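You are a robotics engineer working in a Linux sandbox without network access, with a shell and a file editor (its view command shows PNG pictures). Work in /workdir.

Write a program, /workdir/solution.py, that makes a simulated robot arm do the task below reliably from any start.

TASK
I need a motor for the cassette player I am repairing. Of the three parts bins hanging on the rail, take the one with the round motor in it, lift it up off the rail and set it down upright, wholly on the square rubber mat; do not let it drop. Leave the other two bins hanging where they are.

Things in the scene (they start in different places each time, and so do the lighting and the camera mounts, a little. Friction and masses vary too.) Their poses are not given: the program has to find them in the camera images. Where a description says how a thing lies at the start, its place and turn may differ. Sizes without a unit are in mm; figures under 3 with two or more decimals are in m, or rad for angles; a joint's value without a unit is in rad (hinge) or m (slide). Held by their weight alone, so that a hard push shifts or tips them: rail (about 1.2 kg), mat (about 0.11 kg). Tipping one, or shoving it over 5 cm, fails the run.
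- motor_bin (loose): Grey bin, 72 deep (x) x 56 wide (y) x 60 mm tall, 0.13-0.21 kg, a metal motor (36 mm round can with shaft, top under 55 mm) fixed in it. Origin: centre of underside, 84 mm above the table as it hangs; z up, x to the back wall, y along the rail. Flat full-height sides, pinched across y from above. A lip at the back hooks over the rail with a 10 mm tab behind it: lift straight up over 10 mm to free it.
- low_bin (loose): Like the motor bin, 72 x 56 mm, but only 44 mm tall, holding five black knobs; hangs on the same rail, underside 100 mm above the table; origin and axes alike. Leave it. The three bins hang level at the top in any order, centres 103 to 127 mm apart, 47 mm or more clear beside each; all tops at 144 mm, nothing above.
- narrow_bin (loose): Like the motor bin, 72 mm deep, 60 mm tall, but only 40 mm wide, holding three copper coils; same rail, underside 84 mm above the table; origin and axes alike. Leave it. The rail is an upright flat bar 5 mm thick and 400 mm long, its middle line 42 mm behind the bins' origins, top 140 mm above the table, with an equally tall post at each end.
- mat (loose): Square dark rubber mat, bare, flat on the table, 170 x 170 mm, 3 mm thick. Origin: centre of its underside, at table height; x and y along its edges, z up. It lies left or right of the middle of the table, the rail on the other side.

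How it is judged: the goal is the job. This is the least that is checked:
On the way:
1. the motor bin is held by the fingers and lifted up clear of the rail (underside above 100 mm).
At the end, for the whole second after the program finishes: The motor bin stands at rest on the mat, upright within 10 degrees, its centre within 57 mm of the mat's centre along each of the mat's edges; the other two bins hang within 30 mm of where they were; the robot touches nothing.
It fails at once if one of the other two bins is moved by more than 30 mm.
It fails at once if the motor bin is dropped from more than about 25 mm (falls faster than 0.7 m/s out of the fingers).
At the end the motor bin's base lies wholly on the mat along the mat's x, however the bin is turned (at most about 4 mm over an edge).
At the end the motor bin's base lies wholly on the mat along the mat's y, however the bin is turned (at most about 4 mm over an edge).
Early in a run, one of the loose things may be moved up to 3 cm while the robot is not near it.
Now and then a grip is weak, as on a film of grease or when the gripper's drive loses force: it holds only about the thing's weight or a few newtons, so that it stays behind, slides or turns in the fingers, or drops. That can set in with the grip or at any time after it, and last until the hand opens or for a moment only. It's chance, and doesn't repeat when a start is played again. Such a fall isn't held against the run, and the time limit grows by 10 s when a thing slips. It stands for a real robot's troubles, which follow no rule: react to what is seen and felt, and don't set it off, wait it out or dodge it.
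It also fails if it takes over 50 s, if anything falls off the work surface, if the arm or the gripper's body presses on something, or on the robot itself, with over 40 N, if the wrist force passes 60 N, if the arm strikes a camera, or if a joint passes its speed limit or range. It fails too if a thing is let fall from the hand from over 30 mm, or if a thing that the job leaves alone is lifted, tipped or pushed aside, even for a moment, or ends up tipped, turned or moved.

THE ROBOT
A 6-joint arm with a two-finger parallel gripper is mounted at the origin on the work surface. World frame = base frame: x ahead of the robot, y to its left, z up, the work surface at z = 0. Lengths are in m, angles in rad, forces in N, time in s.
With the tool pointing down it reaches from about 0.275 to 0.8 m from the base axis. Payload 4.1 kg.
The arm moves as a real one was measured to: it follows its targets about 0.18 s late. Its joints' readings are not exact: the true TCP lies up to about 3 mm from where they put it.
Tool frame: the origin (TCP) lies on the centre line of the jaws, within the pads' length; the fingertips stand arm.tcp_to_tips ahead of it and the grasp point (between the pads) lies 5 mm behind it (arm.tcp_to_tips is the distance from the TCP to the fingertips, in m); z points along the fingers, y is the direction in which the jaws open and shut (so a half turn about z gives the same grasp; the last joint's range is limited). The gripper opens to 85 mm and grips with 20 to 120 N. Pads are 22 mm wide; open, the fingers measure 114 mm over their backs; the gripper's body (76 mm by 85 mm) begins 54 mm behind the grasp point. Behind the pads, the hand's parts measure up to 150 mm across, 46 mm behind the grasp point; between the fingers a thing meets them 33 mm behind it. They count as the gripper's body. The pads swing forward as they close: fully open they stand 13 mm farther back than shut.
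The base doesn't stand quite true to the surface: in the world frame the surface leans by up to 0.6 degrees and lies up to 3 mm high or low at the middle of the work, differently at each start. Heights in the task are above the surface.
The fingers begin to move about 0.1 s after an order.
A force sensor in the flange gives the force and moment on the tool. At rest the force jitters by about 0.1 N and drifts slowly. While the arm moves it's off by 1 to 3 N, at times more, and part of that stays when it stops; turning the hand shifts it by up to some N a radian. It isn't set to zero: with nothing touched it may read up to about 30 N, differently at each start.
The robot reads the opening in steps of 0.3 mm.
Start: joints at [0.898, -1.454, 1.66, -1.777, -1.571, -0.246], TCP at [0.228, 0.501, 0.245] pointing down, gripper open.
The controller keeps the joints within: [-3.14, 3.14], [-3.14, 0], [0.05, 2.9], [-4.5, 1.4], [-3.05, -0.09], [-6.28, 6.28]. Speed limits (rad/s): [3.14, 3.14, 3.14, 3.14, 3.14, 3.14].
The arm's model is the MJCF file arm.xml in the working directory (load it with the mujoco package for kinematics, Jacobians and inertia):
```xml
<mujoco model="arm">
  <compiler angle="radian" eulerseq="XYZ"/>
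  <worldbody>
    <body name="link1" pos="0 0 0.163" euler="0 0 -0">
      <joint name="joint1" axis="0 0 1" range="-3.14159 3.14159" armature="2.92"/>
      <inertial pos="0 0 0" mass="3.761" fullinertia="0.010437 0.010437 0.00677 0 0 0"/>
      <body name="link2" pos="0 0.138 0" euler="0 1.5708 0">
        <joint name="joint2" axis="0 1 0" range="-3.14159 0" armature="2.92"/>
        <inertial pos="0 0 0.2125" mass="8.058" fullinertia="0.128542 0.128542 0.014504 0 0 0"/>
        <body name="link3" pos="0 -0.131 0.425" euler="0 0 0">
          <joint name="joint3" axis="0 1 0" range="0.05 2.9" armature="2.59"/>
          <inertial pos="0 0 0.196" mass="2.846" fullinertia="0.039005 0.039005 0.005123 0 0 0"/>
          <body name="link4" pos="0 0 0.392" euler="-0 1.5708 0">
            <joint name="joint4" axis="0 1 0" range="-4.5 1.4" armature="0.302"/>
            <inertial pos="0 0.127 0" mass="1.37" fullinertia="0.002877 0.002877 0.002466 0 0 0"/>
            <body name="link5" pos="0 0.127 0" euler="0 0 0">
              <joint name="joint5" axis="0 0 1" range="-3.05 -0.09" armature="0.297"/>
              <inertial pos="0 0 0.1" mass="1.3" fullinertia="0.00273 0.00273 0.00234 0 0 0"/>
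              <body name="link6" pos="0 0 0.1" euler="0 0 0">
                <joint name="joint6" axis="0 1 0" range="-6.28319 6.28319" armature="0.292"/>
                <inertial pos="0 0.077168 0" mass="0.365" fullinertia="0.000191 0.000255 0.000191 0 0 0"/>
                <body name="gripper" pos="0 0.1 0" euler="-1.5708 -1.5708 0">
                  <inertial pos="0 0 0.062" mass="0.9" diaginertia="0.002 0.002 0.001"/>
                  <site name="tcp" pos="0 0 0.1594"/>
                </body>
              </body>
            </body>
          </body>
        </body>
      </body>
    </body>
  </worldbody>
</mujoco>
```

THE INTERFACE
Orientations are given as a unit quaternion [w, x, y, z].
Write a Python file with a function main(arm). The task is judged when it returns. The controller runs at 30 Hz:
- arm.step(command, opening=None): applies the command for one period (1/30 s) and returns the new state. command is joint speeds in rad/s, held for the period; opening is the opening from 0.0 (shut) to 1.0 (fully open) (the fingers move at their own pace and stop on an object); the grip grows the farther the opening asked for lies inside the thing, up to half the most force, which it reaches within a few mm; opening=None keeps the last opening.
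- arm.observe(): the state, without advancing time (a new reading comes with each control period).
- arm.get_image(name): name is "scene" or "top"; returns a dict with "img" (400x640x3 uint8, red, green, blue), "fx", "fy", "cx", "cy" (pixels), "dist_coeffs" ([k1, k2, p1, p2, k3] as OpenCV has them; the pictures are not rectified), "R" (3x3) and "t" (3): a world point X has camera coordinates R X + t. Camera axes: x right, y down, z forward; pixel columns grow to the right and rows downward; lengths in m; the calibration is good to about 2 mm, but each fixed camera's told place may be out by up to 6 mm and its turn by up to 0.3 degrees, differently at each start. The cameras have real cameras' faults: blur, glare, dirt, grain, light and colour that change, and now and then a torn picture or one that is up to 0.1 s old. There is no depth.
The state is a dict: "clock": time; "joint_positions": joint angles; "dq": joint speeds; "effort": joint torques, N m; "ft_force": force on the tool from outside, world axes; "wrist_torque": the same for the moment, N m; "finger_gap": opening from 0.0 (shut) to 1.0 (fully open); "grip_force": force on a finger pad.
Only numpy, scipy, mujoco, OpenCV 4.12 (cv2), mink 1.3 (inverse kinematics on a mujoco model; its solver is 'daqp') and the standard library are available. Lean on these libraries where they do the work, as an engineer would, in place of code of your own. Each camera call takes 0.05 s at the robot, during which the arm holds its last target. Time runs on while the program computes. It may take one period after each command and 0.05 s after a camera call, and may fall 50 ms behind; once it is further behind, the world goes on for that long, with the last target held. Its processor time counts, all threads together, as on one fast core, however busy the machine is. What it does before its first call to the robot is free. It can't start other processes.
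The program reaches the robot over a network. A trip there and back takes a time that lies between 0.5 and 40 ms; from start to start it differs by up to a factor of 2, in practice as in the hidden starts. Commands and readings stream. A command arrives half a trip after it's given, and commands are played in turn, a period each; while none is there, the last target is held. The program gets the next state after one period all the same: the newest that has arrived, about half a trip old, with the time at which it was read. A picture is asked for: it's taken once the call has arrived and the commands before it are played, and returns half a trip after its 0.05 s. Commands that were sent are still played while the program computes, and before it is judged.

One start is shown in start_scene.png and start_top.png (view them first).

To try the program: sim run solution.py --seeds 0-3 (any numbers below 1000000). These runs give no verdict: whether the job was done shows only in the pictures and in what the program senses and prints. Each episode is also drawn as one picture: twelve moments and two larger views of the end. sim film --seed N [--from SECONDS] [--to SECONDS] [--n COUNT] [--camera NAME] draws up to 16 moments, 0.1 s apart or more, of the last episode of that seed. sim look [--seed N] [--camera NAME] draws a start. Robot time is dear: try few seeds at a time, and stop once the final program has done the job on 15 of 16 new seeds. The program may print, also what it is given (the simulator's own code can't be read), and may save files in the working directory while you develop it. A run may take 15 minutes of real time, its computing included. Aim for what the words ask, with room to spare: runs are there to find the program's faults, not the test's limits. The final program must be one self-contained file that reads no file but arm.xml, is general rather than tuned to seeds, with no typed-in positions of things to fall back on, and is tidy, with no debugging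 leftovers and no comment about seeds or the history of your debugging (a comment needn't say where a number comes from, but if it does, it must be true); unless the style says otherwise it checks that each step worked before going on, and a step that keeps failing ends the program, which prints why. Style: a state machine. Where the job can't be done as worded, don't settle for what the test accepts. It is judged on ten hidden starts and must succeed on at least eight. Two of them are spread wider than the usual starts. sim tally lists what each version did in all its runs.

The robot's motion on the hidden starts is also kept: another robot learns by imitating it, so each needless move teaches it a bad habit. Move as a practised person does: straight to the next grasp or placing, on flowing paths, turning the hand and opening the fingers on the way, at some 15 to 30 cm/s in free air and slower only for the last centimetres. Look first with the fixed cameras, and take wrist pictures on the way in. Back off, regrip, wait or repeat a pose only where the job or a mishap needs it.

View /workdir/start_scene.png

View /workdir/start_top.png

```bash
cd /workdir; ls -la; sim --help; sim run --help; sim look --help; sim film --help; nproc
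```

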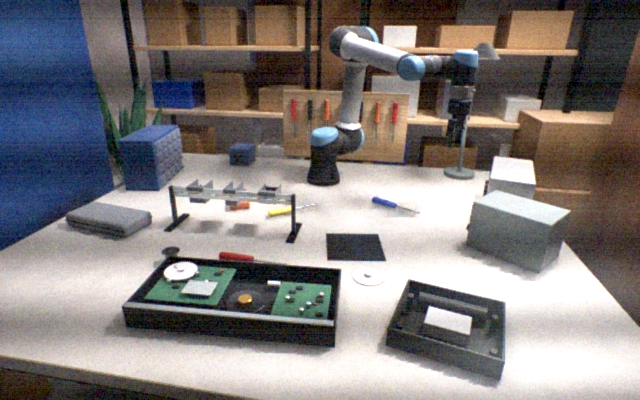

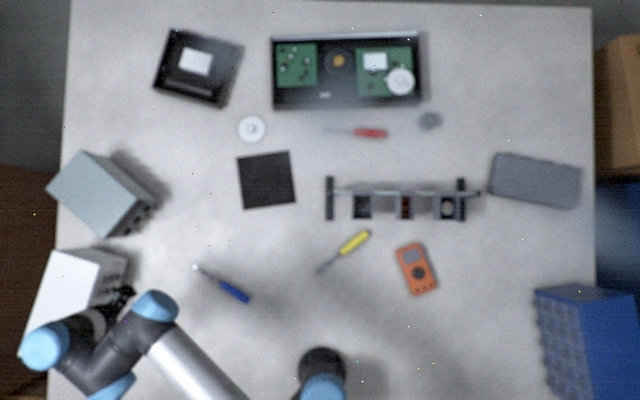

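```text
total 804
drwxr-xr-x  3 agent agent   4096 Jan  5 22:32 .
drwxr-xr-x 23 root  root    4096 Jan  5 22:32 ..
-rw-r--r--  1 agent agent   1908 Jan  1  1970 arm.xml
drwxr-xr-x  2 agent agent   4096 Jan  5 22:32 pics
-rw-r--r--  1 agent agent 438192 Jan  1  1970 start_scene.png
-rw-r--r--  1 agent agent 367144 Jan  1  1970 start_top.png
usage: sim [-h] {run,look,film,tally} ...

positional arguments:
  {run,look,film,tally}

options:
  -h, --help            show this help message and exit
usage: sim run [-h] [--seeds SEEDS] [--film] program

positional arguments:
  program

options:
  -h, --help     show this help message and exit
  --seeds SEEDS
  --film
usage: sim look [-h] [--seed SEED] [--camera CAMERA]

options:
  -h, --help       show this help message and exit
  --seed SEED
  --camera CAMERA
usage: sim film [-h] [--seed SEED] [--from START] [--to STOP] [--n N]
                [--camera CAMERA]

options:
  -h, --help       show this help message and exit
  --seed SEED
  --from START
  --to STOP
  --n N
  --camera CAMERA
4
```

```bash
cd /workdir; mkdir -p data; cat > cap.py <<'E'
import numpy as np, pickle, time
def main(arm):
    out={'top':[], 'scene':[], 's':arm.observe()}
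    for i in range(5):
        for n in ('top','scene'):
            out[n].append(arm.get_image(n))
    print(arm.observe(), arm.tcp_to_tips, [a for a in dir(arm) if a[0]!='_'])
    for n in ('top','scene'):
        d=out[n][0]; print(n,{k:np.round(v,4).tolist() for k,v in d.items() if k!='img'}, -np.array(d['R']).T@d['t'])
    f='data/%d.pkl'%(abs(out['top'][0]['t'][0])*1e7)
    pickle.dump(out,open(f,'wb')); print(f)
E
time sim run cap.py --seeds 0-3; sim look --seed 5 --camera top; ls pics data
```

```text
seed 0: ran (1.87 s)
  peaks (forces smoothed over 0.04 s; joint_speed as a share of its limit): {'wrist_N': 0.03, 'joint_speed': 0.0}
  printed:
    {'clock': 0.575, 'joint_positions': array([ 0.8979  , -1.4535  ,  1.659996, -1.777296, -1.570812, -0.246096]), 'dq': array([-0.00056901, -0.00122404, -0.0003107 ,  0.00012216,  0.00094472,
           -0.00143306]), 'effort': array([-2.24008367e-02, -2.81307383e+01, -2.26326386e+01, -2.50163084e+00,
           -5.27907570e-03,  5.61415443e-04]), 'ft_force': array([  6.87877112,  13.05428312, -22.05528215]), 'wrist_torque': array([ 0.30814636, -0.39174419, -0.13506897]), 'grip_force': 0.0, 'finger_gap': 1.000878220140515} 0.014 ['PlanningError', 'get_image', 'observe', 'step', 'tcp_to_tips']
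    top {'fx': 393.66, 'fy': 392.64, 'cx': 311.07, 'cy': 201.75, 'dist_coeffs': [-0.0514, 0.0538, -0.0002, 0.0007, -0.0175], 'R': [[-0.0074, -1.0, -0.0034], [-0.9981, 0.0075, -0.0608], [0.0608, 0.0029, -0.9981]], 't': [0.0425, 0.5189, 1.1973]} [0.44543868 0.03510301 1.22677454]
    scene {'fx': 393.66, 'fy': 392.64, 'cx': 311.07, 'cy': 201.75, 'dist_coeffs': [-0.0514, 0.0538, -0.0002, 0.0007, -0.0175], 'R': [[-0.1651, 0.9862, 0.013], [0.4001, 0.079, -0.9131], [-0.9015, -0.1455, -0.4076]], 't': [0.028, -0.1289, 1.7802]} [1.66096521 0.24167317 0.60763958]
    data/425149.pkl
seed 1: ran (1.84 s)
  peaks (forces smoothed over 0.04 s; joint_speed as a share of its limit): {'wrist_N': 0.02, 'joint_speed': 0.0}
  printed:
    {'clock': 0.5417, 'joint_positions': array([ 0.8979  , -1.453488,  1.659996, -1.777308, -1.570812, -0.246096]), 'dq': array([ 0.00118896,  0.00219358, -0.0007951 , -0.00118002,  0.00032618,
            0.00019451]), 'effort': array([-2.64407455e-01, -2.77354937e+01, -2.27193463e+01, -2.53361197e+00,
            3.97922366e-04,  1.90138470e-03]), 'ft_force': array([  2.04145509, -12.21826194,  -5.67719879]), 'wrist_torque': array([-0.14587896,  0.05001225, -0.14936049]), 'grip_force': 0.0, 'finger_gap': 1.000878220140515} 0.014 ['PlanningError', 'get_image', 'observe', 'step', 'tcp_to_tips']
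    top {'fx': 393.66, 'fy': 392.64, 'cx': 311.07, 'cy': 201.75, 'dist_coeffs': [-0.0514, 0.0538, -0.0002, 0.0007, -0.0175], 'R': [[-0.0205, -0.9998, -0.0002], [-0.9979, 0.0205, -0.0617], [0.0617, -0.001, -0.9981]], 't': [0.0621, 0.5121, 1.2171]} [0.43715451 0.05286849 1.24635735]
    scene {'fx': 393.66, 'fy': 392.64, 'cx': 311.07, 'cy': 201.75, 'dist_coeffs': [-0.0514, 0.0538, -0.0002, 0.0007, -0.0175], 'R': [[-0.1412, 0.9899, 0.0079], [0.3751, 0.0609, -0.925], [-0.9162, -0.1277, -0.3799]], 't': [0.0118, -0.1238, 1.7689]} [1.66871035 0.22169004 0.55744626]
    data/621251.pkl
seed 2: ran (1.85 s)
  peaks (forces smoothed over 0.04 s; joint_speed as a share of its limit): {'wrist_N': 0.02, 'joint_speed': 0.0}
  printed:
    {'clock': 0.55, 'joint_positions': array([ 0.8979  , -1.4535  ,  1.660008, -1.777296, -1.570812, -0.246108]), 'dq': array([ 0.00214722,  0.00062865, -0.00082494, -0.00227779,  0.00029732,
            0.00083526]), 'effort': array([ 3.13059923e-02, -2.82205470e+01, -2.26464857e+01, -2.48879430e+00,
           -4.72457588e-03,  8.51414001e-03]), 'ft_force': array([ -0.5205616 ,  -4.79499063, -18.50459975]), 'wrist_torque': array([ 0.19102334,  0.24680117, -0.07575651]), 'grip_force': 0.0, 'finger_gap': 1.000878220140515} 0.014 ['PlanningError', 'get_image', 'observe', 'step', 'tcp_to_tips']
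    top {'fx': 393.66, 'fy': 392.64, 'cx': 311.07, 'cy': 201.75, 'dist_coeffs': [-0.0514, 0.0538, -0.0002, 0.0007, -0.0175], 'R': [[0.0121, -0.9997, 0.0188], [-0.9977, -0.0134, -0.0672], [0.0674, -0.0179, -0.9976]], 't': [0.0311, 0.5198, 1.2208]} [0.43589589 0.05997049 1.25212188]
    scene {'fx': 393.66, 'fy': 392.64, 'cx': 311.07, 'cy': 201.75, 'dist_coeffs': [-0.0514, 0.0538, -0.0002, 0.0007, -0.0175], 'R': [[-0.1697, 0.9854, -0.0161], [0.399, 0.0537, -0.9154], [-0.9011, -0.1618, -0.4023]], 't': [0.0495, -0.1414, 1.7908]} [1.67852571 0.24850093 0.59179196]
    data/311461.pkl
seed 3: ran (1.86 s)
  peaks (forces smoothed over 0.04 s; joint_speed as a share of its limit): {'wrist_N': 0.02, 'joint_speed': 0.0}
  printed:
    {'clock': 0.5583, 'joint_positions': array([ 0.897888, -1.4535  ,  1.659996, -1.777296, -1.570812, -0.246096]), 'dq': array([-0.00209006,  0.00128773,  0.00238616,  0.00057348, -0.0001982 ,
           -0.00294298]), 'effort': array([ 2.98957149e-01, -2.82749175e+01, -2.26037113e+01, -2.49626584e+00,
            5.75515521e-03,  1.81831320e-02]), 'ft_force': array([ 6.20238956, -0.322853  ,  0.63440587]), 'wrist_torque': array([ 0.00601017, -0.08338507, -0.02819578]), 'grip_force': 0.0, 'finger_gap': 1.000878220140515} 0.014 ['PlanningError', 'get_image', 'observe', 'step', 'tcp_to_tips']
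    top {'fx': 393.66, 'fy': 392.64, 'cx': 311.07, 'cy': 201.75, 'dist_coeffs': [-0.0514, 0.0538, -0.0002, 0.0007, -0.0175], 'R': [[0.0235, -0.9997, -0.0119], [-0.9987, -0.023, -0.0464], [0.0461, 0.0129, -0.9989]], 't': [0.0535, 0.4983, 1.2261]} [0.43977412 0.04906301 1.24847108]
    scene {'fx': 393.66, 'fy': 392.64, 'cx': 311.07, 'cy': 201.75, 'dist_coeffs': [-0.0514, 0.0538, -0.0002, 0.0007, -0.0175], 'R': [[-0.1627, 0.9867, -0.0061], [0.4084, 0.0617, -0.9107], [-0.8982, -0.1506, -0.413]], 't': [0.0449, -0.1507, 1.7865]} [1.67347702 0.23405477 0.60092782]
    data/535236.pkl
4 run
picture: /workdir/pics/look_1.png
data:
311461.pkl
425149.pkl
535236.pkl
621251.pkl

pics:
look_1.png

real	0m8.815s
user	0m0.024s
sys	0m0.008s
```

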